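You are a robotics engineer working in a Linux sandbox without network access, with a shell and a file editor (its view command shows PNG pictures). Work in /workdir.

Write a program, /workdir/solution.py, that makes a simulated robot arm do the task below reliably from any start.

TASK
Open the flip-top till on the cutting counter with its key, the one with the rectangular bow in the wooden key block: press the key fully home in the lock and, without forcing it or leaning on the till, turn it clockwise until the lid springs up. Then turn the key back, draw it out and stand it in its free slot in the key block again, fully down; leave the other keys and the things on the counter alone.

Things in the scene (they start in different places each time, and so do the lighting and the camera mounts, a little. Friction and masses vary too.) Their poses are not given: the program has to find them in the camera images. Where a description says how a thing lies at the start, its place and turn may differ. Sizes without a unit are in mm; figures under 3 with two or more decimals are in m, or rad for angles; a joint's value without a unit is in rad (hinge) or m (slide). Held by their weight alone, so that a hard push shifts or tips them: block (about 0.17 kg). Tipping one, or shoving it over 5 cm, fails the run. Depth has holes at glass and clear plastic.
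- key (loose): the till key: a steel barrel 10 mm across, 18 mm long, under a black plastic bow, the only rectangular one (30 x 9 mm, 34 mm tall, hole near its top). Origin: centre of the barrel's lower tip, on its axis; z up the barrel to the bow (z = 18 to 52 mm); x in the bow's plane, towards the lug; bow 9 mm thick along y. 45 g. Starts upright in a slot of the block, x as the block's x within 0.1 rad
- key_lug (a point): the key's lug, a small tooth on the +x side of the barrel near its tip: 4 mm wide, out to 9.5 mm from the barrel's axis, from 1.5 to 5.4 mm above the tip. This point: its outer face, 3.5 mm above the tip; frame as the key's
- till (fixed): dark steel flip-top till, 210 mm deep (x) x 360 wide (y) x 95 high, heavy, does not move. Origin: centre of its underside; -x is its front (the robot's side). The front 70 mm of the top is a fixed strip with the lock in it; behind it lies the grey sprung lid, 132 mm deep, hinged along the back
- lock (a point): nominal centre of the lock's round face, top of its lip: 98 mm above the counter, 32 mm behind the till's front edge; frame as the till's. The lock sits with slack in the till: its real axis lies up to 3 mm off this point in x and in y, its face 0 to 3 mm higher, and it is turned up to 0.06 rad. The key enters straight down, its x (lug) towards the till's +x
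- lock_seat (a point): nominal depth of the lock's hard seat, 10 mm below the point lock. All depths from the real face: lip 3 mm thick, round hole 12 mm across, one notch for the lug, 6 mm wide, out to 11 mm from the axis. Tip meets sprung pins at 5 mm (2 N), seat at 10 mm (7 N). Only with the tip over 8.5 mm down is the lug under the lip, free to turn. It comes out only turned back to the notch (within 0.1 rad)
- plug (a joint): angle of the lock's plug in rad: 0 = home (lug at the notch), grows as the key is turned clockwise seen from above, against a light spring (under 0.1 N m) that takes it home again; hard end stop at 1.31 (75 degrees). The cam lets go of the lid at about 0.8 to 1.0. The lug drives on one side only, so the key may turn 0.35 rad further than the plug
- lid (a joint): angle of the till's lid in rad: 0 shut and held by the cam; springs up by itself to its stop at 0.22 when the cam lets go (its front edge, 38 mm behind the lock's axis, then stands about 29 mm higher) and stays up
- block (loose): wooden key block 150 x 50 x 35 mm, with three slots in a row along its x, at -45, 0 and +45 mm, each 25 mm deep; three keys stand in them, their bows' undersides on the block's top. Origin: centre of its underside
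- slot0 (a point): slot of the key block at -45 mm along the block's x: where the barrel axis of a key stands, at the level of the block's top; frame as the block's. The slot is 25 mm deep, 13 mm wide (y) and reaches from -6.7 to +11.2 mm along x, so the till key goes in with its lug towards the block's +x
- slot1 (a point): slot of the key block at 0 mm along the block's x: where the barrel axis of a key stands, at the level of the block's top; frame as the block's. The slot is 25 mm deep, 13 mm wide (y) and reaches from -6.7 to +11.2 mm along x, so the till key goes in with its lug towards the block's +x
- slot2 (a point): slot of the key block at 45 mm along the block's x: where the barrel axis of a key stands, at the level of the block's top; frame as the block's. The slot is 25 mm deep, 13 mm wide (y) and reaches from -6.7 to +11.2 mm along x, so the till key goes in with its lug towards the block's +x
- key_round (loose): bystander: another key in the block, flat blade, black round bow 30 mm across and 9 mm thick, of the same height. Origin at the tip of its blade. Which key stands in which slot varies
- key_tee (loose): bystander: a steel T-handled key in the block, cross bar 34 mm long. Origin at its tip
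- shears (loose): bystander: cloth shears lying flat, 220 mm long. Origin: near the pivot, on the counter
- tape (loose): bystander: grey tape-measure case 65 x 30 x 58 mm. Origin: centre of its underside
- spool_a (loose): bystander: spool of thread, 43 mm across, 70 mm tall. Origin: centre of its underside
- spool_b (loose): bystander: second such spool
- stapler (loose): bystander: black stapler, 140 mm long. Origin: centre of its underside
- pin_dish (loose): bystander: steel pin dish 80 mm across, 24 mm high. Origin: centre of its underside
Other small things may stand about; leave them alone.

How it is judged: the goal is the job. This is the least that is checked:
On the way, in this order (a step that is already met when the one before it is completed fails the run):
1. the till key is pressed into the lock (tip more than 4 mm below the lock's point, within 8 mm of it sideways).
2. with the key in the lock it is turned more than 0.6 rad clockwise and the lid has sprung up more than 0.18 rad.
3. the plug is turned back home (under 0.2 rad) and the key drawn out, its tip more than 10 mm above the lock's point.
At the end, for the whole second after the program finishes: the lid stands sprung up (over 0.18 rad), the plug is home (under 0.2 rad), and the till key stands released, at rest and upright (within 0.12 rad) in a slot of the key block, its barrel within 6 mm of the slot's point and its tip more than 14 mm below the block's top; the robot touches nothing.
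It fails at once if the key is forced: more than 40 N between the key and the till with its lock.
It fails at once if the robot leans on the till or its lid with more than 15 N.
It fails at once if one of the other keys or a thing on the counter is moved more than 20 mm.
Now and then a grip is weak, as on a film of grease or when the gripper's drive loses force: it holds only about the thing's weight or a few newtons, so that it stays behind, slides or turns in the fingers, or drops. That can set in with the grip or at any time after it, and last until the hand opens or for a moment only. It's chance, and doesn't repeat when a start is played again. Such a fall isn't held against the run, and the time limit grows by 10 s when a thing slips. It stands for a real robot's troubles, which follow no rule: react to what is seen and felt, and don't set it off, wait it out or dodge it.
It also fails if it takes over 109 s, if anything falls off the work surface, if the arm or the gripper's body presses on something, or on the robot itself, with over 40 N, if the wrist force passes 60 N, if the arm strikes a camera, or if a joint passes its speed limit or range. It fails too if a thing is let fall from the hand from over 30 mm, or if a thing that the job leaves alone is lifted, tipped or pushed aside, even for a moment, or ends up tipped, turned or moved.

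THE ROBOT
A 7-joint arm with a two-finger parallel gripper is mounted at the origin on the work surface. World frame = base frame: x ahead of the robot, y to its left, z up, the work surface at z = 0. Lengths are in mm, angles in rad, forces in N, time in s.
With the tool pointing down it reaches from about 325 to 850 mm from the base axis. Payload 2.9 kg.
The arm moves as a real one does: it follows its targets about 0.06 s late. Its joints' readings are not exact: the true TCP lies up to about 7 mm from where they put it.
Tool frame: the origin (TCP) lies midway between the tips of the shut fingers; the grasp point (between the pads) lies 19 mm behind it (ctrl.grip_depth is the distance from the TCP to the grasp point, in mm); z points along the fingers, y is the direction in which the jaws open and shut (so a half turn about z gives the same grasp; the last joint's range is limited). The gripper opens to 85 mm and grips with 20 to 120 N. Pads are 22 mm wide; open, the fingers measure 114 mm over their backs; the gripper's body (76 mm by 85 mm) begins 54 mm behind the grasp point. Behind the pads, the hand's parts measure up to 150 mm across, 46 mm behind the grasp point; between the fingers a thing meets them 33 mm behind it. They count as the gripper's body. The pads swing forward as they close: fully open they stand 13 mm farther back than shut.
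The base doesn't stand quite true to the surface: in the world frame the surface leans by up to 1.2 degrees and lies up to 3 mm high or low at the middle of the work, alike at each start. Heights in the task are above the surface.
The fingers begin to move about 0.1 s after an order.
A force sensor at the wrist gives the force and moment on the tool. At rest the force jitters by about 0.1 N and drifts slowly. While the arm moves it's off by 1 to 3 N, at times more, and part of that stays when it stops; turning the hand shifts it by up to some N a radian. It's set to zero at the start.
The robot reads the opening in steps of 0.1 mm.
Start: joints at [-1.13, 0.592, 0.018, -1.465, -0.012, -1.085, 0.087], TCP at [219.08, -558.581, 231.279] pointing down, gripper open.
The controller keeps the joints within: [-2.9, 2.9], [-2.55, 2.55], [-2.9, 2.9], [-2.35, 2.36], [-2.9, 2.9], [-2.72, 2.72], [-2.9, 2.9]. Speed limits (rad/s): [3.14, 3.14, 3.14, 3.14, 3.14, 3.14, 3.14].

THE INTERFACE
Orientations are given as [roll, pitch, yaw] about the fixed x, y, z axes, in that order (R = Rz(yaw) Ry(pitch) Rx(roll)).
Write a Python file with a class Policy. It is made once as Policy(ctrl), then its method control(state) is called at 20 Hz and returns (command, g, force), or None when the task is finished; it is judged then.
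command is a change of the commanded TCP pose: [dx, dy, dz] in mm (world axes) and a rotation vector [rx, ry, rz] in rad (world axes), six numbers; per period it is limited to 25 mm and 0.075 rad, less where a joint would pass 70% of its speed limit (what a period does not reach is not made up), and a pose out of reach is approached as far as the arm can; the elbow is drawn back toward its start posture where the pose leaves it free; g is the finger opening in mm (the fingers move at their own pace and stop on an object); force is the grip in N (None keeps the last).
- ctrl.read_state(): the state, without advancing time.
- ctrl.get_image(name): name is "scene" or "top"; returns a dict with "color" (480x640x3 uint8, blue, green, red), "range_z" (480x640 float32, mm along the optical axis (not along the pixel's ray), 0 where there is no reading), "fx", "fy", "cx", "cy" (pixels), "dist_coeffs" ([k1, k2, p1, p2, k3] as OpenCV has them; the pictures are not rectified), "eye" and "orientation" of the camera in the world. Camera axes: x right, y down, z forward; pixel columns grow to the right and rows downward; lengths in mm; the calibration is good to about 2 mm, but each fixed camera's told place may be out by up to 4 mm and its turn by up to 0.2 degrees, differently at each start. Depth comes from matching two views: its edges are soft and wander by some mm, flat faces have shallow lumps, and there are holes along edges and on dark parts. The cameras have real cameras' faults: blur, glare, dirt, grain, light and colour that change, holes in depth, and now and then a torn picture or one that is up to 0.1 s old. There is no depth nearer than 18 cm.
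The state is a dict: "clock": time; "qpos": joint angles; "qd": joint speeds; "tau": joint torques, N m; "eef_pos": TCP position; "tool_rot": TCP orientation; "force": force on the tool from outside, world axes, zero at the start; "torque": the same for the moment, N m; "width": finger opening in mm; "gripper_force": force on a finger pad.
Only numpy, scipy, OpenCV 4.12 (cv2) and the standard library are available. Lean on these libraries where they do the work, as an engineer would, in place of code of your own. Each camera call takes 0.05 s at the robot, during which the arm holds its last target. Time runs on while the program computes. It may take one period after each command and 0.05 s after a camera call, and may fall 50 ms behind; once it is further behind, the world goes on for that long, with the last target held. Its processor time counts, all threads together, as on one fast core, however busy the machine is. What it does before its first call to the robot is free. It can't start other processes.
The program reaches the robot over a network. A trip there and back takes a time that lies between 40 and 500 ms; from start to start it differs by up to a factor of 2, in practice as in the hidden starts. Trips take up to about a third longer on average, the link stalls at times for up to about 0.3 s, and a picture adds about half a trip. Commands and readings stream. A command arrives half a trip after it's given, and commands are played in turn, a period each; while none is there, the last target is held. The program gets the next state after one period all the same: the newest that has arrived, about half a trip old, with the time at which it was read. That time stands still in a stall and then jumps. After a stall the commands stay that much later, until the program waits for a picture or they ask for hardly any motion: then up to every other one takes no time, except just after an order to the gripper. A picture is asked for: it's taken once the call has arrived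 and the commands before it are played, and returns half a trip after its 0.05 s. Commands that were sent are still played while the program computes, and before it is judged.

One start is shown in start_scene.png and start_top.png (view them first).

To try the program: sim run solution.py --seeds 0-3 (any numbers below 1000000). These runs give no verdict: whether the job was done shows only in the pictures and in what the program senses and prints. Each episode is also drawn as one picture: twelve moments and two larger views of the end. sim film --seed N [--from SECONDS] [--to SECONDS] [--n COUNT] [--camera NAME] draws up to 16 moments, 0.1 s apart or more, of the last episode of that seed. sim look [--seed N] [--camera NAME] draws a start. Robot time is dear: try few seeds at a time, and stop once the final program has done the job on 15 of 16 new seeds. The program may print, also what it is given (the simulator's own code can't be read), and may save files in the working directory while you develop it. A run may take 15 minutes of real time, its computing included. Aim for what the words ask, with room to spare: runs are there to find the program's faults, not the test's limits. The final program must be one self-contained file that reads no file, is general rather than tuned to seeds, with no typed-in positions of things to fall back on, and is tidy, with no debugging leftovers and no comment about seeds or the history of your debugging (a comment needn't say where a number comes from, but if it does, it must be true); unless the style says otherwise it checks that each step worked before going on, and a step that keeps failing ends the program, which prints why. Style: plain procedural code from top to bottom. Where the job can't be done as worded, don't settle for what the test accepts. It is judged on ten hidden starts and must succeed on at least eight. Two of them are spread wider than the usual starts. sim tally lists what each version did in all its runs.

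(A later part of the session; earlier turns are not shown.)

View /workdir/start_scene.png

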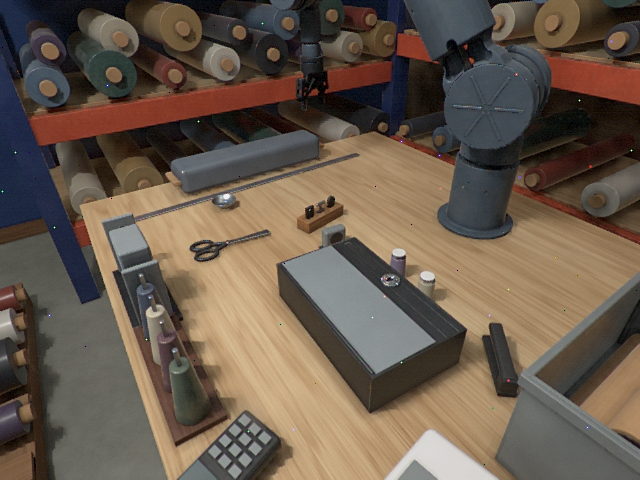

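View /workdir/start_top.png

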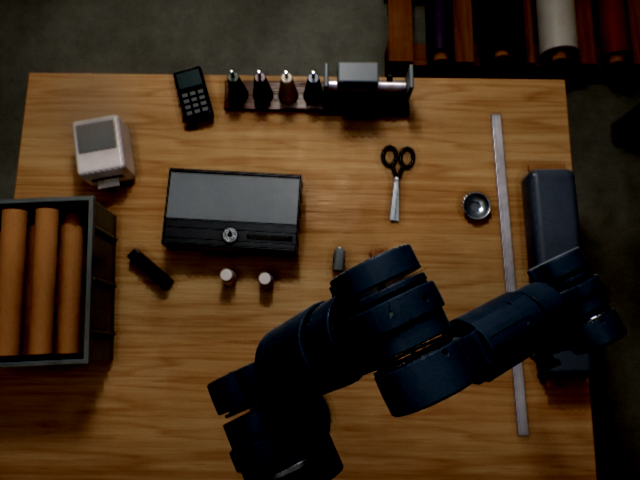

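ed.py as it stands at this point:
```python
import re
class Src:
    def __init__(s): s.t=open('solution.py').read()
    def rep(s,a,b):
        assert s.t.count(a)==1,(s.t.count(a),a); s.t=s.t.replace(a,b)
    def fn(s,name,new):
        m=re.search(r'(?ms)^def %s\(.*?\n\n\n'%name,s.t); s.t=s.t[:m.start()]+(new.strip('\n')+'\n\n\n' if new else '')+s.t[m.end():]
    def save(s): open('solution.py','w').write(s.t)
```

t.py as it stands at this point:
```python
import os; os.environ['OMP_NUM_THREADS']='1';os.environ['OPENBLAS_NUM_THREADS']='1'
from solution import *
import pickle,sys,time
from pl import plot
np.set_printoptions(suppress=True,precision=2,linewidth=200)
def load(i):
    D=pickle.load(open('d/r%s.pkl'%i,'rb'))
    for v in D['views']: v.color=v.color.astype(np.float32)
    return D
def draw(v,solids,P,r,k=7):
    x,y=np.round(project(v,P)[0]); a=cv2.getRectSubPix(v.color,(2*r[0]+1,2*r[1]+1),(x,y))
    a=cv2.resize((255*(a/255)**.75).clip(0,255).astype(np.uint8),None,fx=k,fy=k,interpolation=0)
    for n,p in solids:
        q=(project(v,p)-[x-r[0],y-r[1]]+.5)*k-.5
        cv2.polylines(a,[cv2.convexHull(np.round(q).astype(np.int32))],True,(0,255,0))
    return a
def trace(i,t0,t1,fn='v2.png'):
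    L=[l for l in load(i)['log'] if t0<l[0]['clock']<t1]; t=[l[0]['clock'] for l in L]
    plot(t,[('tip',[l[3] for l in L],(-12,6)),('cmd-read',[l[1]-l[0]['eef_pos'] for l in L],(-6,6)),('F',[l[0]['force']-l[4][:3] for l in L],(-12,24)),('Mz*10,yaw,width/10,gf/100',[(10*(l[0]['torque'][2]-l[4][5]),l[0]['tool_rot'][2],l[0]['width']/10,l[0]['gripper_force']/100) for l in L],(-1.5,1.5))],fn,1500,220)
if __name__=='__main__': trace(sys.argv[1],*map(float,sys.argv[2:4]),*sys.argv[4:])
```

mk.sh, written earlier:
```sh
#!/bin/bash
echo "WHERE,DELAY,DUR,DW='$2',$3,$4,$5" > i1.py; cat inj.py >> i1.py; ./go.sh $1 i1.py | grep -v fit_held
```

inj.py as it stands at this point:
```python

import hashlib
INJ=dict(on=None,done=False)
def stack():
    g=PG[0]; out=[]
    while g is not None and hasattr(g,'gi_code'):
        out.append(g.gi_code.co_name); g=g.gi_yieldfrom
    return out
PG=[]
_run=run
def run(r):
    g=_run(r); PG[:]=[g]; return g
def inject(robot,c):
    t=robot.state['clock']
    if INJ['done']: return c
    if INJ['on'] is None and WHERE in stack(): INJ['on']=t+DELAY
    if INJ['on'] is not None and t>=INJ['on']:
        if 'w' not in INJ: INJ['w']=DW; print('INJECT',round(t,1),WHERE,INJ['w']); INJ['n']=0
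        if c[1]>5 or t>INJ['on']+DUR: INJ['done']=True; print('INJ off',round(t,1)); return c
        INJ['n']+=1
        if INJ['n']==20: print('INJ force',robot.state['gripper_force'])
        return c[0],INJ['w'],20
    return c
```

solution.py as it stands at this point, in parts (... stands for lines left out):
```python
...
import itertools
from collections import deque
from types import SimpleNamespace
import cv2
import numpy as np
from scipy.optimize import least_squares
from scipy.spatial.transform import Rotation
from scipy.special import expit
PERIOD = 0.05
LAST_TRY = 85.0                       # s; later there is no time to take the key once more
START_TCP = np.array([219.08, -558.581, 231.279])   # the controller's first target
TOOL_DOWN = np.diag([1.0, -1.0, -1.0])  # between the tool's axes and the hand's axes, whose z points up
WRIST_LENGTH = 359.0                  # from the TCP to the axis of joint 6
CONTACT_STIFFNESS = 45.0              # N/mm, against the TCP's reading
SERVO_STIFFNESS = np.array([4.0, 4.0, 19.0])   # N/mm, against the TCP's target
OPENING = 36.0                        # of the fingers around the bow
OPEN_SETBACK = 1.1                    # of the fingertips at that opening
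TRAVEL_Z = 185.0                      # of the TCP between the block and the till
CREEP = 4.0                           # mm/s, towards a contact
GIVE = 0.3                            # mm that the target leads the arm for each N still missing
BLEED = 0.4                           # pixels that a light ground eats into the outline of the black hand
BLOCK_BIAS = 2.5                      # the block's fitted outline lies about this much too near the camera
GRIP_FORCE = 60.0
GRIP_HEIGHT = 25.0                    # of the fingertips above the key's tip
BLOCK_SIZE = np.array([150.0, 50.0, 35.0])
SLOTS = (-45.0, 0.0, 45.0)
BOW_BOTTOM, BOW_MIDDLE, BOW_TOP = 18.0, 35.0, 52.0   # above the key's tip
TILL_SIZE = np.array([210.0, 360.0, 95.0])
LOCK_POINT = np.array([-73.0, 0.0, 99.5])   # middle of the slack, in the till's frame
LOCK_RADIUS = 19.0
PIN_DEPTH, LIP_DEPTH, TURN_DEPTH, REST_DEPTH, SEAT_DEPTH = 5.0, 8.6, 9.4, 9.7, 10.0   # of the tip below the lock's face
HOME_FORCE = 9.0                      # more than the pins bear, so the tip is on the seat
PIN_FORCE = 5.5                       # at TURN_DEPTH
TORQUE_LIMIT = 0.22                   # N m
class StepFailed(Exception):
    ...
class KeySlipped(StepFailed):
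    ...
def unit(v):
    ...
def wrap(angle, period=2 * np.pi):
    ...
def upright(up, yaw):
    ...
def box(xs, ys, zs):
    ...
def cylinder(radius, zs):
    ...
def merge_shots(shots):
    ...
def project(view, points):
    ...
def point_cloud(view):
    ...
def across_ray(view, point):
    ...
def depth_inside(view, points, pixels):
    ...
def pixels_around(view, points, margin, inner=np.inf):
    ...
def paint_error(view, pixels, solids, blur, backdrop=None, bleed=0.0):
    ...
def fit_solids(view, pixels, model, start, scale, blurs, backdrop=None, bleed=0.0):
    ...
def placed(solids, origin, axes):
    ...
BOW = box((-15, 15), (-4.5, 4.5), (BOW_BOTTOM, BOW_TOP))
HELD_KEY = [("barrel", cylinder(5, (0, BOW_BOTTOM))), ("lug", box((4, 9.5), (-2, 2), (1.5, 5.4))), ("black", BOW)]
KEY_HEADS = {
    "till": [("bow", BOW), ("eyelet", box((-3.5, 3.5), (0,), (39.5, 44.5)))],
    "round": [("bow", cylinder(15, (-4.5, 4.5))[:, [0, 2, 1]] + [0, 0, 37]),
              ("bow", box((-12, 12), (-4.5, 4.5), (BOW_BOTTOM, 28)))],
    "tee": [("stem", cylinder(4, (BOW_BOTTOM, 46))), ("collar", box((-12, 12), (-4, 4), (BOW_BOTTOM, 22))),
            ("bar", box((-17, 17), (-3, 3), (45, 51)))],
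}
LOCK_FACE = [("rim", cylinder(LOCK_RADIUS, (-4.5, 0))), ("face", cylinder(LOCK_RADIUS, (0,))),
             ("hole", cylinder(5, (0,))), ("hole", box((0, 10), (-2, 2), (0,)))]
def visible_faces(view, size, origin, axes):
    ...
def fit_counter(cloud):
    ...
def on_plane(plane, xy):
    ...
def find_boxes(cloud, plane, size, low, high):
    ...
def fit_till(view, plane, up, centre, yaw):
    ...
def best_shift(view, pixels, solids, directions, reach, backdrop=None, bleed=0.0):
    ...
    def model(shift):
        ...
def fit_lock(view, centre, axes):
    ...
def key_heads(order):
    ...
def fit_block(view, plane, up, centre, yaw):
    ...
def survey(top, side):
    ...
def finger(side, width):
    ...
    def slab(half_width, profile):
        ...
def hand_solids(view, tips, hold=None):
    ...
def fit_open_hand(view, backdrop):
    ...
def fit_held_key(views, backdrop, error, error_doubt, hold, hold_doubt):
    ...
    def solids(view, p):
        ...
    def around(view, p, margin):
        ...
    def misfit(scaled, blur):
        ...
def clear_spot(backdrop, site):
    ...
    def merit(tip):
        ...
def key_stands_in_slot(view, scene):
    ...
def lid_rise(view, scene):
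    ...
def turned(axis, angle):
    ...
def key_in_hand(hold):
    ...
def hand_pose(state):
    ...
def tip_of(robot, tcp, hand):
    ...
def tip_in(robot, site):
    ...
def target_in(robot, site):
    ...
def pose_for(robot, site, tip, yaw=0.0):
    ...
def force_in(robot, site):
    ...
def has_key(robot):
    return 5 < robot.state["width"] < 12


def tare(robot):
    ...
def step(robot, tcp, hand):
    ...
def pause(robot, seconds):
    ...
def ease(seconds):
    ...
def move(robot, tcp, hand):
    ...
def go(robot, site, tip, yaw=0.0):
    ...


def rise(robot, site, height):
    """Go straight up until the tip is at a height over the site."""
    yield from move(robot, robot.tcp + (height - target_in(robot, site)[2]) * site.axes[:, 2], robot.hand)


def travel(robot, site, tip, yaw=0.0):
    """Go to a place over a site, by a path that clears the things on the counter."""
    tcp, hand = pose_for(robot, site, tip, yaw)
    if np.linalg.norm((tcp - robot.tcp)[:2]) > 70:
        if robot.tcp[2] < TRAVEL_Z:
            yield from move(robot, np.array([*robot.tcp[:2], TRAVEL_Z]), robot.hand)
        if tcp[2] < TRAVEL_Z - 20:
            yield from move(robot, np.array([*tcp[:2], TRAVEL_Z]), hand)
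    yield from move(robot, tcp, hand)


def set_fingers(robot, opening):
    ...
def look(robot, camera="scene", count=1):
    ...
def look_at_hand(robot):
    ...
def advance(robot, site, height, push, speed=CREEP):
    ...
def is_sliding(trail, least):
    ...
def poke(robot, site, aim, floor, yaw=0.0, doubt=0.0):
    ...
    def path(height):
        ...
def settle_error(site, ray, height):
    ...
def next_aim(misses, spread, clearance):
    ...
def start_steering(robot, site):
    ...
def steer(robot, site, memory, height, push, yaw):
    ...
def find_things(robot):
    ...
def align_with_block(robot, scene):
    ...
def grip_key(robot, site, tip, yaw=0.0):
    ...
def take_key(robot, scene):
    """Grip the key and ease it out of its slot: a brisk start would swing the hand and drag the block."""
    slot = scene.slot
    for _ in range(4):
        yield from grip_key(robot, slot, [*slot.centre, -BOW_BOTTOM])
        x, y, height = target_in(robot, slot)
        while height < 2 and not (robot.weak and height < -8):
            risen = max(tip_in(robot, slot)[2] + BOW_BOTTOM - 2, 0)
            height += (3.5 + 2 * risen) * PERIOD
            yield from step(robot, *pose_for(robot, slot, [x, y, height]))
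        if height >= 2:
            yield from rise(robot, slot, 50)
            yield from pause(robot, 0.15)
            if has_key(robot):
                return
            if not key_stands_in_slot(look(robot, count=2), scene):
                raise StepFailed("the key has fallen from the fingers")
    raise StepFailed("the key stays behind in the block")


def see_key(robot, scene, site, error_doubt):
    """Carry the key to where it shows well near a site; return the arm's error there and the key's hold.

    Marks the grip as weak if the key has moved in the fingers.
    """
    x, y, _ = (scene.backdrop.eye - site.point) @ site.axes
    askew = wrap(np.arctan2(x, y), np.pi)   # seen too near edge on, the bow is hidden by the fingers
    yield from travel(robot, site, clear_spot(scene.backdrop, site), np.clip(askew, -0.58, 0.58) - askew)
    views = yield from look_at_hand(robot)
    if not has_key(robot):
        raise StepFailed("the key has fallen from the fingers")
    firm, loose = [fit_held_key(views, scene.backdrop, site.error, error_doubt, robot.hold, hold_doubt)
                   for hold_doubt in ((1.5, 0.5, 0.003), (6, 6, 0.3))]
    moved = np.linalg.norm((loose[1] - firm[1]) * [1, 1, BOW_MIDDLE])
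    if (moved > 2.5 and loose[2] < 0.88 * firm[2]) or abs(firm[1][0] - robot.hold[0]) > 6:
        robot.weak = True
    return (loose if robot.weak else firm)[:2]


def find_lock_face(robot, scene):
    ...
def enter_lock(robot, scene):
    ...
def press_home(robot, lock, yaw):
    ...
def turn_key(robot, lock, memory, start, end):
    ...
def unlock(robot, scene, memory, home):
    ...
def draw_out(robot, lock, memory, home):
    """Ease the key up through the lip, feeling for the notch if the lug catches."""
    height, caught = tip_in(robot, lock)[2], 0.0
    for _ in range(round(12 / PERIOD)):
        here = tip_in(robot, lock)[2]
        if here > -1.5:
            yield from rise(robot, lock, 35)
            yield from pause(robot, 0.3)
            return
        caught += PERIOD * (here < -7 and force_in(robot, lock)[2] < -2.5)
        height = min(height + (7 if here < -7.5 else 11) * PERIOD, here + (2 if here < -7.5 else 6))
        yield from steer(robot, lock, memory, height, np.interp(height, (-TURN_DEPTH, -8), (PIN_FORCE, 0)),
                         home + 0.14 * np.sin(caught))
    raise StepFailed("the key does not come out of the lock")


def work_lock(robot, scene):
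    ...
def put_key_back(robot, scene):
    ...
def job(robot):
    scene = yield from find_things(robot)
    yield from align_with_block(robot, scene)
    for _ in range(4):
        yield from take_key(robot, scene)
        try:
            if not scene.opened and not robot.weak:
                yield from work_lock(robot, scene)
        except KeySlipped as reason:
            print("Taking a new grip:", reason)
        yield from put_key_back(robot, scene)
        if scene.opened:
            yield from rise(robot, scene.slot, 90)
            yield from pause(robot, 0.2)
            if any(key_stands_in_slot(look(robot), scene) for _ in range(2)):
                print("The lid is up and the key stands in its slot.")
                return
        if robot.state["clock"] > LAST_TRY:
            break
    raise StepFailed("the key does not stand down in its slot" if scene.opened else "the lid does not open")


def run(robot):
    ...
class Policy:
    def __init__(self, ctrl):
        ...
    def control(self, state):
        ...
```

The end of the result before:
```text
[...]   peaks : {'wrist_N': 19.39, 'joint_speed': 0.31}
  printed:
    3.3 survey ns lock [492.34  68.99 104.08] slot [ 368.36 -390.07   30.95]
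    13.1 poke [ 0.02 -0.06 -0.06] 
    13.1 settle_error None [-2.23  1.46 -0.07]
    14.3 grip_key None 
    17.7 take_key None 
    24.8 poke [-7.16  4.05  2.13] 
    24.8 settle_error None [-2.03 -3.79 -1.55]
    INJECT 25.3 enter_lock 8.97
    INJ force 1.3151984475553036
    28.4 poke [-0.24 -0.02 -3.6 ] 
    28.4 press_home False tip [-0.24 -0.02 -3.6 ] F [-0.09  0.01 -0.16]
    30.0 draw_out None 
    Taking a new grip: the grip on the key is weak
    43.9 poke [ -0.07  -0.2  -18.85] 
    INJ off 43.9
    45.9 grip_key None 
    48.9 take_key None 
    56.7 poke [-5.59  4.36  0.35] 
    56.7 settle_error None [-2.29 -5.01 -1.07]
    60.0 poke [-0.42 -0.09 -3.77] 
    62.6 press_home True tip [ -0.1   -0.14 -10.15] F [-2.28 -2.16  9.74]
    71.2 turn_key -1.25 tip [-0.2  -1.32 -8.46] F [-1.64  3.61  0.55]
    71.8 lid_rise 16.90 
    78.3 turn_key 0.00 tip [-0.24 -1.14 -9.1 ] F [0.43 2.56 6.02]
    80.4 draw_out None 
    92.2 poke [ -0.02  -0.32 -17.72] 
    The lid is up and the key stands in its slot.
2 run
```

```bash
cd /workdir && grep fit_held log.txt | head -8; cat fits.py; python3 fits.py 46 47
```

View /workdir/v.png

```text
    22.0 fit_held_key ([ 3.26  0.23 -0.56], [-0.33 10.54  0.  ], 680497.50) 
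    22.0 fit_held_key ([ 3.28  0.25 -0.61], [-0.3  10.63  0.01], 678180.38) 
    33.9 fit_held_key ([-0.79  2.24  1.02], [-0.47 10.7   0.  ], 311379.16) 
    33.9 fit_held_key ([-0.81  2.26  0.99], [-0.27 10.79  0.01], 310526.05) 
    50.8 fit_held_key ([ 3.22  0.47 -0.57], [ 0.06 10.39 -0.  ], 668632.01) 
    50.8 fit_held_key ([ 3.27  0.5  -0.65], [-0.02 10.51 -0.02], 658362.14) 
    22.0 fit_held_key ([ 0.18 -1.09  0.62], [ 1.9 10.8  0. ], 356926.01) 
    22.0 fit_held_key ([ 0.24 -0.96  0.41], [ 2.08 11.13  0.01], 351602.53) 
from t import *
rows=[]
for i in sys.argv[1:]:
    D=load(i); sc=D['scene']; A=[draw(sc.backdrop,placed(LOCK_FACE,sc.lock.point,sc.lock.axes),sc.lock.point,(16,24),8)]; seen=set()
    k=[j for j,v in enumerate(D['views']) if 30<v.width<40][1]; v=D['views'][k]
    A.append(draw(v,hand_solids(v,v.tcp+fit_open_hand(v,sc.backdrop)+[0,0,1.1])+placed(KEY_HEADS['till'],sc.slot.point-18*sc.up,sc.slot.axes),v.tcp-[0,0,15],(16,24),8))
    for n,t,k,hold,es,el in D['calls']:
        v=D['views'][k-1]
        if n!='fit_held_key' or k in seen: continue
        seen.add(k); free=np.linalg.norm(v.tcp-sc.lock.point)<190
        e,h,_=fit_held_key(D['views'][k-2:k],sc.backdrop,el if free else es,4 if free else .7,hold,(1.5,.1,.003))
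        A+=[draw(v,s,v.tcp+[0,0,5],(16,24),8) for s in([],hand_solids(v,v.tcp+e,h))]
    rows.append(np.hstack((A+[A[0]*0]*6)[:6]))
    t0=[c[1] for c in D['calls'] if c[0]=='grip_key'][0]
    T=np.array([l[3] for l in D['log'] if t0<l[0]['clock']<t0+3 and l[3][2]<0]); print(i,'lift',T[0],T.min(0),T.max(0))
    F=np.array([np.linalg.norm(l[0]['force']-l[4][:3]) for l in D['log']]); l=D['log'][F.argmax()]; print('   peak',l[0]['clock'],l[0]['force']-l[4][:3])
cv2.imwrite('v.png',np.vstack(rows[:4]))
46 lift [  0.    -0.02 -17.9 ] [ -0.54  -0.2  -17.9 ] [ 0.12  0.41 -1.11]
   peak 55.25 [-1.96  2.62 20.91]
47 lift [ -0.35   0.09 -17.96] [ -0.91  -0.34 -17.96] [ 0.34  0.41 -0.37]
   peak 25.1333 [-2.06  2.57 20.37]
```

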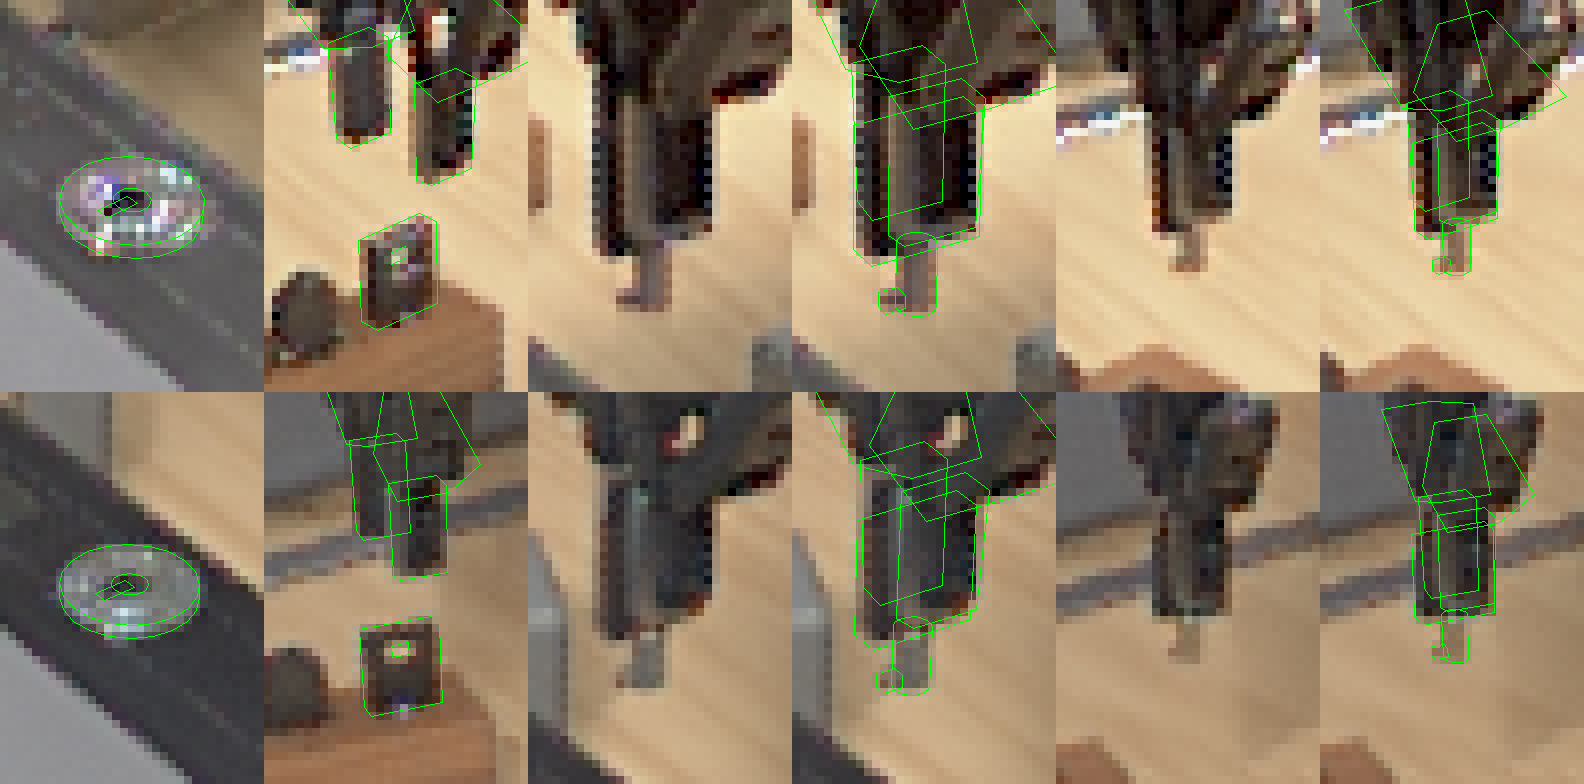

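```bash
cd /workdir && ./mk.sh 48-49 draw_out 0.0 100 9.3; ./mk.sh 50-51 press_home 1.2 0.8 8.98
```

```text
seed 48: ran (68.37 s, 1.25 s of it while the program computed)
  peaks : {'wrist_N': 22.88, 'joint_speed': 0.33}
  printed:
    3.0 survey ns lock [522.51  79.09 101.99] slot [ 405.03 -315.92   30.81]
    12.2 poke [ 0.36 -0.28  1.29] 
    12.2 settle_error None [-2.36 -1.63 -1.43]
    13.7 grip_key None 
    17.0 take_key None 
    23.9 poke [-5.76  4.74  1.4 ] 
    23.9 settle_error None [-0.21 -6.13 -2.96]
    27.2 poke [-0.37 -0.08 -3.72] 
    29.9 press_home True tip [  0.19  -0.19 -10.14] F [-2.6  -2.89  9.43]
    38.5 turn_key -1.25 tip [-0.01 -0.96 -8.53] F [ 2.67 -2.03  1.63]
    38.8 lid_rise 17.32 
    45.4 turn_key 0.00 tip [-0.   -1.59 -9.1 ] F [1.17 3.56 5.44]
    INJECT 45.4 draw_out 9.3
    INJ force 2.9347968846559525
    47.4 draw_out None 
    58.6 poke [  0.14  -0.24 -13.77] 
    INJ off 58.6
    Stopped: the fingers get no firm grip on the key
seed 49: ran (76.07 s, 1.48 s of it while the program computed)
  peaks : {'wrist_N': 15.54, 'joint_speed': 0.38}
  printed:
    3.1 survey ns lock [552.98  10.07 101.72] slot [ 443.47 -468.58   27.84]
    12.2 poke [ 0.01 -0.09  0.94] 
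    12.2 settle_error None [-8.14  1.81 -1.97]
    13.6 grip_key None 
    16.7 take_key None 
    25.0 poke [-5.65  4.1   0.89] 
    25.0 settle_error None [-3.5  -2.7  -2.94]
    27.9 poke [ 0.11  0.39 -0.15] 
    31.5 poke [-0.82 -0.48 -3.8 ] 
    34.0 press_home True tip [ -0.4   -0.71 -10.1 ] F [-1.79  1.78  9.02]
    42.6 turn_key -1.25 tip [-0.72 -0.86 -9.88] F [-1.03 -2.48  7.48]
    43.0 lid_rise 17.93 
    49.5 turn_key 0.00 tip [-0.56 -1.29 -9.34] F [0.04 2.12 6.8 ]
    INJECT 49.5 draw_out 9.3
    INJ force 0.4488176107406616
    51.7 draw_out None 
    65.5 poke [ -0.     0.04 -21.01] 
    INJ off 65.5
    Stopped: the fingers get no firm grip on the key
2 run
seed 50: ran (95.12 s, 2.45 s of it while the program computed)
  peaks : {'wrist_N': 18.16, 'joint_speed': 0.36}
  printed:
    2.7 survey ns lock [483.31  57.77 103.1 ] slot [ 313.03 -375.12   31.4 ]
    12.2 poke [ 0.01 -0.07 -1.23] 
    12.2 settle_error None [-3.89  6.34  0.16]
    13.5 grip_key None 
    16.6 take_key None 
    23.6 poke [-5.95  5.65  3.53] 
    23.6 settle_error None [-4.21 -0.7  -3.01]
    26.7 poke [-0.56  0.03 -3.61] 
    INJECT 27.9 press_home 8.98
    28.2 press_home False tip [-0.   -0.05 -8.97] F [-1.48 -0.56  4.98]
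    INJ off 28.7
    30.7 draw_out None 
    Taking a new grip: the grip on the key is weak
    43.7 poke [  0.08   0.02 -18.31] 
    45.8 grip_key None 
    48.4 take_key None 
    56.8 poke [-4.09  5.59 -0.24] 
    56.8 settle_error None [-4.2  -0.47 -2.46]
    60.1 poke [-0.2   0.06 -3.78] 
    62.5 press_home True tip [ -0.21   0.02 -10.14] F [0.07 0.97 9.  ]
    71.1 turn_key -1.25 tip [-0.3   0.32 -8.89] F [1.05 3.39 4.63]
    71.4 lid_rise 16.79 
    78.0 turn_key 0.00 tip [-0.68 -0.44 -9.15] F [1.44 4.06 5.  ]
    80.0 draw_out None 
    91.7 poke [  0.11  -0.17 -17.4 ] 
    The lid is up and the key stands in its slot.
seed 51: ran (101.89 s, 2.06 s of it while the program computed)
  peaks : {'wrist_N': 21.71, 'joint_speed': 0.39}
  printed:
    3.1 survey ns lock [503.65  98.74 102.83] slot [ 410.94 -329.57   29.89]
    12.1 poke [ 0.03 -0.12  1.48] 
    12.1 settle_error None [-7.58  1.04 -2.14]
    13.4 grip_key None 
    16.6 take_key None 
    24.7 poke [-5.93  3.79 -0.44] 
    24.7 settle_error None [-3.26 -2.5  -1.09]
    28.0 poke [ 0.06  0.01 -3.79] 
    INJECT 29.2 press_home 8.98
    29.6 press_home False tip [-0.1  -0.09 -8.83] F [ 0.27 -4.6   5.26]
    INJ off 30.0
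    33.5 draw_out None 
    Taking a new grip: the grip on the key is weak
    46.5 poke [ -0.16  -0.25 -17.65] 
    48.5 grip_key None 
    51.6 take_key None 
    59.6 poke [-5.84  3.58  0.14] 
    59.6 settle_error None [-3.21 -3.07 -1.  ]
    62.1 poke [ 0.04  0.12 -0.13] 
    65.4 poke [-0.25 -1.21 -3.7 ] 
    68.5 press_home True tip [ -0.15  -1.   -10.11] F [ 1.37 -4.09 10.51]
    77.1 turn_key -1.25 tip [ 1.15 -2.48 -9.22] F [0.46 0.75 6.2 ]
    77.5 lid_rise 19.54 
    84.1 turn_key 0.00 tip [ 0.08 -1.23 -9.26] F [ 0.14 -0.18  6.24]
    86.4 draw_out None 
    98.3 poke [ -0.02  -0.48 -17.83] 
    The lid is up and the key stands in its slot.
2 run
```

```bash
cd /workdir && python3 fits.py 48 49 >/dev/null; sim film --seed 48 --from 46 --to 64 --n 12; grep -A30 "^seed 48" all_logs.txt | grep fit_held
```

View /workdir/v.png

```text
picture: /workdir/pics/part_0_48.png
    20.9 fit_held_key ([ 1.19 -4.37 -1.54], [ 0.62 10.8   0.  ], 637535.56) 
    20.9 fit_held_key ([ 1.19 -4.27 -1.67], [ 0.78 11.04  0.01], 633109.96) 
    52.3 fit_held_key ([-1.55 -2.51 -1.63], [-3.05 12.71  0.  ], 387493.31) 
    52.3 fit_held_key ([-2.19 -2.2  -1.46], [-0.18 21.05 -0.  ], 337554.92) 
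    21.0 fit_held_key ([-0.88  3.74  0.58], [-1.11 11.3   0.  ], 213225.76) 
    21.0 fit_held_key ([-0.93  3.92  0.41], [-0.75 11.79  0.02], 199670.54) 
    36.2 fit_held_key ([-2.45  5.96  1.32], [-2.52 12.22  0.  ], 178285.64) 
    36.2 fit_held_key ([-2.49  6.05  1.22], [-2.22 12.9   0.02], 172750.28) 
    53.1 fit_held_key ([-4.43 -0.77 -2.71], [ 1.37 11.23  0.  ], 218800.34) 
    53.1 fit_held_key ([-4.41 -0.72 -2.8 ], [ 1.5  11.37  0.01], 215054.34)
```

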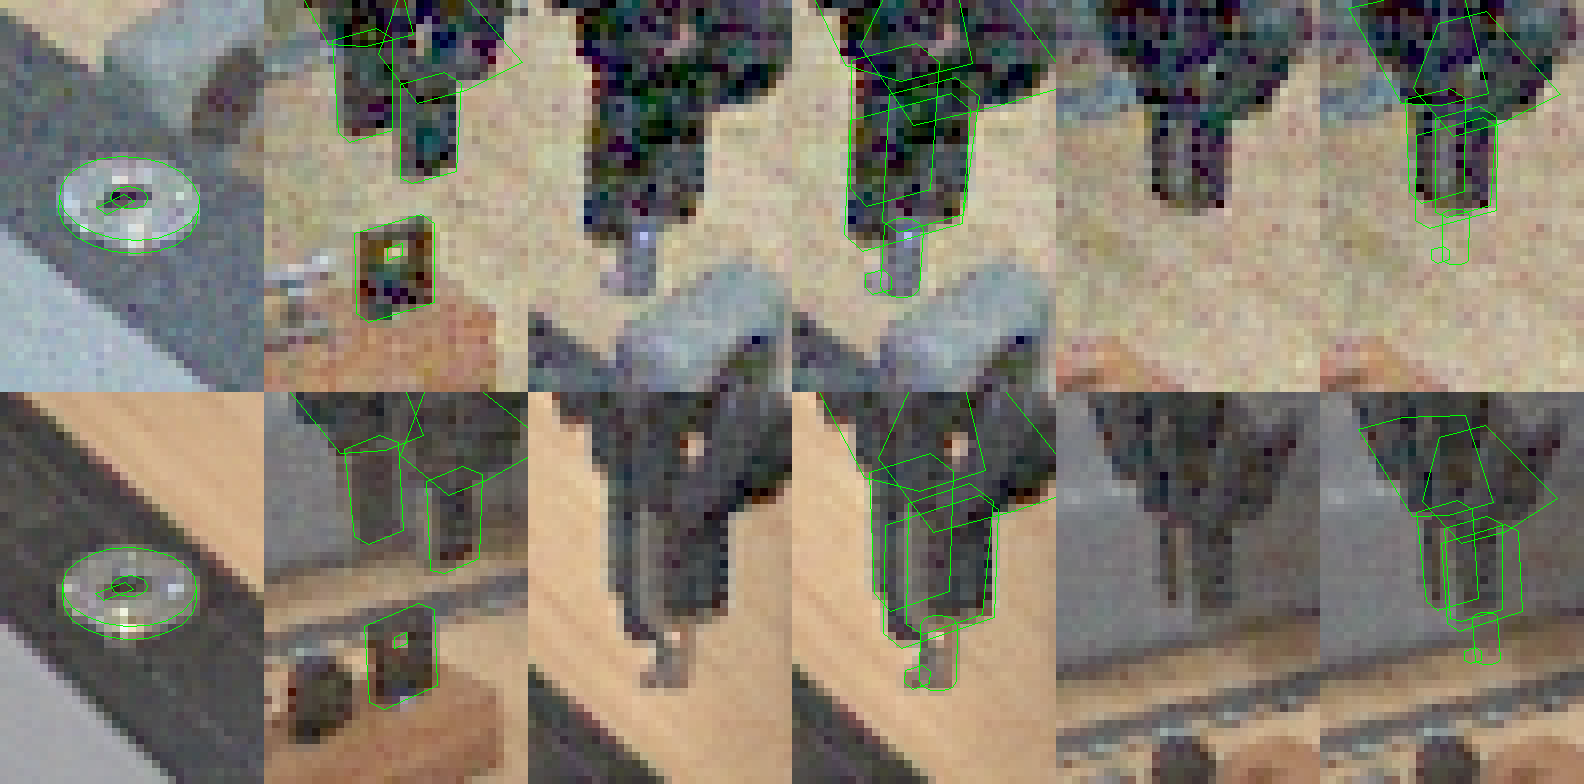

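```bash
cd /workdir && python3 - <<'E'
from ed import *
s=Src()
s.rep('''def travel(robot''','''def lift_clear(robot, site, height):
    """Rise, and wait until the readings are from up there: fingers that left the key behind have shut by then."""
    yield from rise(robot, site, height)
    for _ in range(round(1.5 / PERIOD)):
        if tip_in(robot, site)[2] > height - 5:
            break
        yield from pause(robot, PERIOD)
    yield from pause(robot, 0.5 if robot.weak else 0.15)


def travel(robot''')
s.rep('''            yield from rise(robot, slot, 50)
            yield from pause(robot, 0.15)
''','''            yield from lift_clear(robot, slot, 50)
''')
s.rep('''            yield from rise(robot, lock, 35)
            yield from pause(robot, 0.3)
''','''            yield from lift_clear(robot, lock, 40)
''')
s.rep('''            yield from rise(robot, scene.slot, 90)
            yield from pause(robot, 0.2)
''','''            yield from lift_clear(robot, scene.slot, 90)
''')
s.save()
E
sed -i "s/if c\[1\]>5 or t>/if c[1]>5 or (DW>9.1 and target_in(robot,D['scene'].lock)[2]>24) or t>/" inj.py; ./mk.sh 48-49 draw_out 0.0 100 9.3
```

```text
seed 48: ran (63.58 s, 1.33 s of it while the program computed)
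  peaks : {'wrist_N': 22.88, 'joint_speed': 0.33}
  printed:
    3.0 survey ns lock [522.51  79.09 101.99] slot [ 405.03 -315.92   30.81]
    12.2 poke [ 0.36 -0.28  1.29] 
    12.2 settle_error None [-2.36 -1.63 -1.43]
    13.7 grip_key None 
    17.2 take_key None 
    24.2 poke [-5.77  4.73  1.34] 
    24.2 settle_error None [-0.17 -5.99 -2.97]
    27.4 poke [-0.39  0.02 -3.63] 
    30.1 press_home True tip [  0.3   -0.13 -10.11] F [-1.76 -1.37  9.22]
    38.8 turn_key -1.25 tip [ 0.14 -0.7  -8.52] F [ 2.59 -2.09  1.6 ]
    39.1 lid_rise 17.11 
    45.6 turn_key 0.00 tip [ 0.15 -1.44 -9.09] F [1.13 4.7  6.08]
    INJECT 45.6 draw_out 9.3
    INJ force 2.744281366467476
    INJ off 47.2
    48.0 draw_out None 
    59.5 poke [ -0.33  -0.46 -15.84] 
    The lid is up and the key stands in its slot.
seed 49: ran (60.79 s, 0.99 s of it while the program computed)
  peaks : {'wrist_N': 16.68, 'joint_speed': 0.31}
  printed:
    3.1 survey ns lock [552.98  10.07 101.72] slot [ 443.47 -468.58   27.84]
    12.1 poke [ 0.01 -0.11  1.33] 
    12.1 settle_error None [-8.95  1.03 -1.99]
    13.5 grip_key None 
    16.8 take_key None 
    24.9 poke [-5.67  4.03  0.35] 
    24.9 settle_error None [-3.55 -2.63 -2.81]
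    27.6 poke [ 0.23  0.49 -0.07] 
    31.1 poke [-0.39 -0.73 -3.69] 
    33.6 press_home True tip [ -0.22  -0.78 -10.09] F [-1.33  1.79  9.29]
    42.2 turn_key -1.25 tip [-0.61 -0.95 -9.86] F [-1.55 -2.24  8.37]
    42.6 lid_rise 18.11 
    49.1 turn_key 0.00 tip [-0.37 -1.78 -9.2 ] F [0.76 3.55 5.42]
    INJECT 49.1 draw_out 9.3
    INJ force 0.06713409296935424
    INJ off 50.8
    51.7 draw_out None 
    Stopped: the fingers get no firm grip on the key
2 run
```

```bash
cd /workdir && sim film --seed 49 --from 49 --to 56 --n 12; python3 - <<'E'
from t import *
D=load(49)
for l in D['log'][::4]:
    if 49<l[0]['clock']<58: print(round(l[0]['clock'],1),l[3].round(1),round(l[0]['width'],1),round(l[0]['gripper_force'],1),(l[0]['force']-l[4][:3]).round(1))
E
```

View /workdir/pics/part_0_49.png

```text
picture: /workdir/pics/part_1_49.png
49.1 [-0.3 -1.3 -9.3] 8.0 61.0 [-0.1  1.5  6.3]
49.3 [-1.1 -2.3 -8.9] 8.0 60.9 [2.5 3.4 5.8]
49.5 [-0.4 -2.1 -6.9] 8.6 33.0 [-1.2  2.2  4. ]
49.7 [ 3.  -1.  -5.9] 9.2 0.1 [ 0.1 -0.3  0.5]
49.9 [ 0.7 -0.2 -6. ] 9.2 0.0 [ 0.3 -0.2  0.2]
50.1 [-0.9 -0.3 -4.8] 9.2 0.1 [ 0.3 -0.4  0.7]
50.3 [-1.5 -0.5 -3.5] 9.2 0.4 [ 0.6 -0.3 -0.2]
50.5 [-1.9 -0.6 -1.8] 9.2 1.6 [ 0.2 -0.   0.4]
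50.7 [-0.9 -0.7  2.3] 9.2 3.1 [0.  0.4 0.6]
50.9 [-0.  -0.7  6.1] 9.2 3.2 [0.1 0.2 0.1]
51.1 [-1.9 -0.6 16.7] 9.2 2.6 [ 0.1  0.8 -0.7]
51.3 [ 2.5 -0.8 44.1] 3.0 58.8 [ 0.8 -0.   1.3]
51.5 [ 1.9 -0.5 44.1] 3.0 58.9 [0.5 0.2 1.2]
51.7 [ 0.8 -0.6 43. ] 3.0 58.9 [-0.1 -0.5  0.2]
51.9 [ 0.4 -0.6 40.4] 3.0 58.9 [ 0.3 -0.2 -0.1]
52.1 [ 0.4 -0.7 40.1] 9.0 1.6 [ 0.3 -0.   0.6]
52.3 [-0.4 -0.7 40.1] 35.6 0.0 [ 0.5 -0.4  0.6]
52.5 [-0.3 -0.7 40. ] 36.0 0.0 [ 0.2 -0.   0.3]
52.7 [ 3.6 -0.7 65.5] 36.0 0.0 [ 0.3 -0.5  0.6]
52.9 [ 3.7 -0.7 65.5] 36.0 0.0 [ 0.3 -0.1  0.8]
53.1 [ 5.9 -0.6 59.4] 36.0 0.0 [0.6 0.4 3.7]
53.3 [ 1.5 -0.3 27.5] 36.0 0.0 [-0.3 -0.4 -0.5]
53.5 [-0.2 -0.8 19.8] 36.0 0.0 [0.8 0.1 1.6]
53.7 [-0.4 -0.8 19.7] 36.0 0.0 [0.3 0.1 0.4]
53.9 [-0.6 -0.8 19.6] 25.3 0.0 [ 0.2 -0.2  0.8]
54.1 [-0.8 -0.8 19.7] 0.4 0.0 [-0.  -0.2  0.9]
54.3 [-1.2 -0.8 19.8] 0.0 0.0 [ 0.3 -0.1  0.4]
54.5 [-0.4 -0.7 -5. ] 0.0 0.0 [-0.   0.   0.4]
54.7 [-0.7 -1.  -4.8] 0.0 0.0 [0.  0.  0.2]
54.9 [-0.8 -0.6 -4.8] 0.0 0.0 [0.1 0.  0.4]
55.1 [-1.  -0.7 -4.7] 14.6 0.0 [ 0.3 -0.4  0.5]
55.3 [-1.2 -0.8 -4.6] 36.0 0.0 [0.5 0.1 0.6]
55.5 [-1.3 -0.8 -4.6] 36.0 0.0 [ 0.4 -0.   0.1]
55.7 [ 0.4 -0.7 22.7] 36.0 0.0 [ 0.1 -0.4  0.4]
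55.9 [ 0.7 -0.7 22.9] 36.0 0.0 [ 0.2 -0.3  0.7]
56.1 [ 0.1 -0.7 21.1] 36.0 0.0 [0.4 0.3 0.6]
56.3 [ 0.2 -0.7 21.1] 36.0 0.0 [ 0.3 -0.2  0.6]
56.5 [ 0.3 -0.7 21.2] 17.7 0.0 [ 0.6 -0.   0.4]
56.7 [ 0.3 -0.7 21.3] 0.0 0.0 [ 0.6 -0.3  0.5]
56.9 [ 0.4 -0.7 21.4] 0.0 0.0 [ 0.7 -0.   0.8]
57.1 [-0.6 -0.7 -5.7] 0.0 0.0 [ 0.3 -0.3  0.8]
57.3 [-1.7 -0.8 -5.9] 0.6 0.0 [ 0.5 -0.7  0.5]
57.5 [-1.9 -0.8 -5.9] 29.5 0.0 [ 0.4 -0.8  0.3]
57.7 [-2.  -0.8 -5.8] 36.0 0.0 [ 0.5 -0.4  0.4]
57.9 [-0.1 -0.7 21.1] 36.0 0.0 [ 0.3 -0.1  0.7]
```

```text
The path /workdir/pics/part_0_49.png does not exist. Please provide a valid path.
```

View /workdir/pics/part_1_49.png

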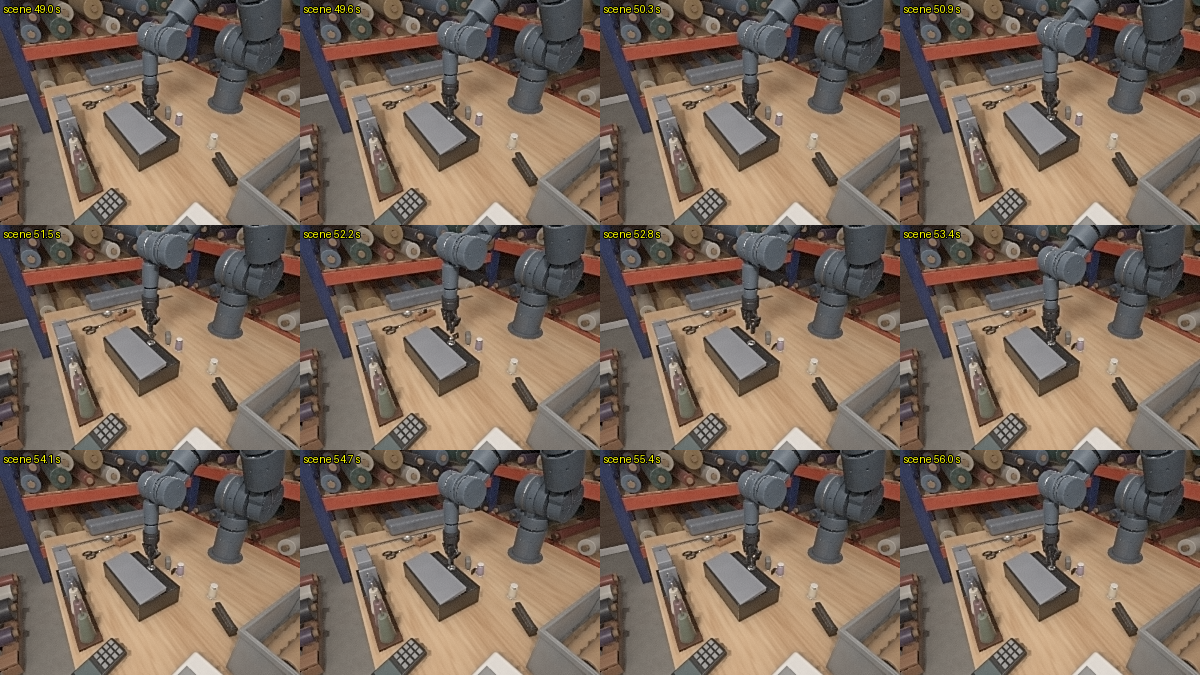

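```bash
cd /workdir && python3 - <<'E'
from ed import *
s=Src()
s.rep('''    return 5 < robot.state["width"] < 12
''','''    """Whether the bow is between the fingers; pinched at its very edge it reads much less than its thickness."""
    return 1 < robot.state["width"] < 12
''')
s.rep('''    firm, loose = [fit_held_key(views, scene.backdrop, site.error, error_doubt, robot.hold, hold_doubt)
                   for hold_doubt in ((1.5, 0.5, 0.003), (6, 6, 0.3))]
''','''
    def fit(slid, hold_doubt):
        return fit_held_key(views, scene.backdrop, site.error, error_doubt, robot.hold - [0, slid, 0], hold_doubt)

    firm = fit(0, (1.5, 0.5, 0.003))
    loose = min((fit(slid, (6, 6, 0.3)) for slid in ((0, 9, 18) if robot.weak else (0,))), key=lambda f: f[2])
''')
s.save()
E
sed -i "s/\[2\]>24/[2]>11/" inj.py; ./mk.sh 49,52,53 draw_out 0.0 100 9.4; grep fit_held log.txt; python3 fits.py 49 52 53
```

View /workdir/v.png

```text
seed 49: ran (70.05 s, 2.1 s of it while the program computed)
  peaks : {'wrist_N': 16.74, 'joint_speed': 0.32}
  printed:
    3.1 survey ns lock [552.98  10.07 101.72] slot [ 443.47 -468.58   27.84]
    12.2 poke [ 0.01 -0.09  0.94] 
    12.2 settle_error None [-8.14  1.81 -1.97]
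    13.6 grip_key None 
    16.9 take_key None 
    25.2 poke [-5.66  4.13  0.91] 
    25.2 settle_error None [-3.39 -2.76 -3.03]
    28.2 poke [ 0.11  0.39 -0.14] 
    31.8 poke [-0.5  -0.77 -3.71] 
    34.4 press_home True tip [ -0.41  -0.81 -10.09] F [-1.03  1.17  9.3 ]
    42.9 turn_key -1.25 tip [-0.78 -0.89 -8.51] F [0.95 0.06 2.99]
    43.3 lid_rise 17.00 
    49.8 turn_key 0.00 tip [-0.59 -1.84 -9.25] F [0.25 2.7  5.58]
    INJECT 49.8 draw_out 9.4
    INJ force 0.7068279851227999
    INJ off 51.4
    52.5 draw_out None 
    66.1 poke [  0.68  -0.97 -18.6 ] 
    The lid is up and the key stands in its slot.
seed 52: ran (59.1 s, 1.28 s of it while the program computed)
  peaks : {'wrist_N': 15.93, 'joint_speed': 0.24}
  printed:
    3.4 survey ns lock [583.58  69.41 102.89] slot [ 536.33 -348.84   30.95]
    14.1 poke [ 0.02 -0.   -0.  ] 
    14.1 settle_error None [-6.59  3.17 -0.72]
    15.5 grip_key None 
    18.7 take_key None 
    26.3 poke [-6.58  2.2   3.08] 
    26.3 settle_error None [-4.59 -3.15 -3.96]
    29.5 poke [ 0.   -0.   -3.62] 
    32.1 press_home True tip [  0.17   0.02 -10.09] F [-1.52  0.62  9.13]
    40.7 turn_key -1.25 tip [ 0.39  1.19 -9.77] F [2.74 4.04 5.53]
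    41.2 lid_rise 18.55 
    47.7 turn_key 0.00 tip [ 0.08  0.09 -9.85] F [0.17 0.41 6.92]
    INJECT 47.7 draw_out 9.4
    INJ force 0.42975572403520346
    INJ off 49.1
    50.3 draw_out None 
    Stopped: the fingers get no firm grip on the key
seed 53: ran (95.24 s, 2.31 s of it while the program computed)
  peaks : {'wrist_N': 16.47, 'joint_speed': 0.57}
  printed:
    2.8 survey ns lock [504.85 101.39 103.63] slot [ 412.54 -313.83   30.32]
    12.7 poke [ 0.01 -0.03 -3.09] 
    12.7 settle_error None [-0.43 10.22 -1.84]
    14.0 grip_key None 
    17.3 take_key None 
    24.1 poke [-6.22  5.44  2.05] 
    24.1 settle_error None [ 1.09  3.1  -2.36]
    27.3 poke [-0.38  0.01 -3.75] 
    29.8 press_home True tip [  0.49   0.19 -10.09] F [-0.65  5.34  9.07]
    38.4 turn_key -1.25 tip [ 0.66 -0.06 -9.32] F [1.9  5.49 6.81]
    38.8 lid_rise 16.81 
    45.3 turn_key 0.00 tip [ 0.13 -0.33 -9.16] F [0.73 4.55 4.94]
    INJECT 45.3 draw_out 9.4
    INJ force 0.7497117243474349
    INJ off 46.7
    47.8 draw_out None 
    58.5 poke [-0.41 -0.42 -7.62] 
    63.3 poke [ 0.86  1.1  -7.19] 
    68.3 poke [ 0.83 -1.11 -7.99] 
    73.8 poke [ -1.66   0.93 -11.8 ] 
    78.6 grip_key None 
    82.2 take_key None 
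    91.1 poke [ -2.01   1.18 -18.63] 
    Stopped: the key does not stand down in its slot
3 run
    21.9 fit_held_key ([-2.62 -1.54 -2.09], [-3.85 10.39  0.  ], 544561.40) 
    21.9 fit_held_key ([-2.63 -1.52 -2.11], [-3.77 10.48  0.01], 537987.34) 
    57.9 fit_held_key ([-7.55  4.72 -2.61], [-15.64   9.77   0.  ], 501954.24) 
    57.9 fit_held_key ([-5.87  3.41 -1.37], [-22.83  -6.49  -0.02], 422181.78) 
    57.9 fit_held_key ([-5.71  3.48 -1.64], [-21.44 -10.41   0.15], 319379.60) 
    57.9 fit_held_key ([-5.85  3.56 -1.68], [-22.   -11.08   0.09], 302594.27) 
    23.5 fit_held_key ([-2.28  0.57 -0.82], [-0.53 11.16 -0.  ], 263413.66) 
    23.5 fit_held_key ([-2.25  0.67 -0.97], [-0.57 11.52 -0.01], 256301.64) 
    21.2 fit_held_key ([ 3.23  5.39 -0.27], [-1.3  10.13  0.  ], 684408.78) 
    21.2 fit_held_key ([ 3.22  5.41 -0.28], [-1.06 10.24  0.02], 680335.56) 
    52.4 fit_held_key ([-0.68 10.87 -1.25], [-4.33 11.46  0.01], 1563895.23) 
    52.4 fit_held_key ([ 0.73 10.69 -2.23], [-8.99 -4.16  0.61], 922020.83) 
    52.4 fit_held_key ([ 1.05 11.38 -3.71], [-20.58 -12.94  -0.67], 660902.95) 
    52.4 fit_held_key ([ 0.97 11.35 -3.57], [-19.84 -12.74  -0.64], 645053.50) 
    84.4 fit_held_key ([-0.33 10.99 -1.77], [ 1.46 10.23 -0.  ], 470174.14) 
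    84.4 fit_held_key ([-0.33 11.11 -1.98], [ 1.43 10.59 -0.04], 464806.51) 
49 lift [ -0.02   0.26 -17.96] [ -0.34  -0.71 -17.96] [ 0.54  0.83 -0.45]
   peak 36.2917 [-4.87 -0.51 16.93]
52 lift [ -0.06   0.05 -17.99] [ -0.62  -0.07 -17.99] [ 0.44  0.14 -0.73]
   peak 14.4333 [-2.93  4.11 15.42]
53 lift [ -0.08  -0.61 -17.97] [ -1.77  -1.4  -17.97] [ 0.41  0.4  -1.02]
   peak 36.5167 [  5.39   5.52 -15.21]
```

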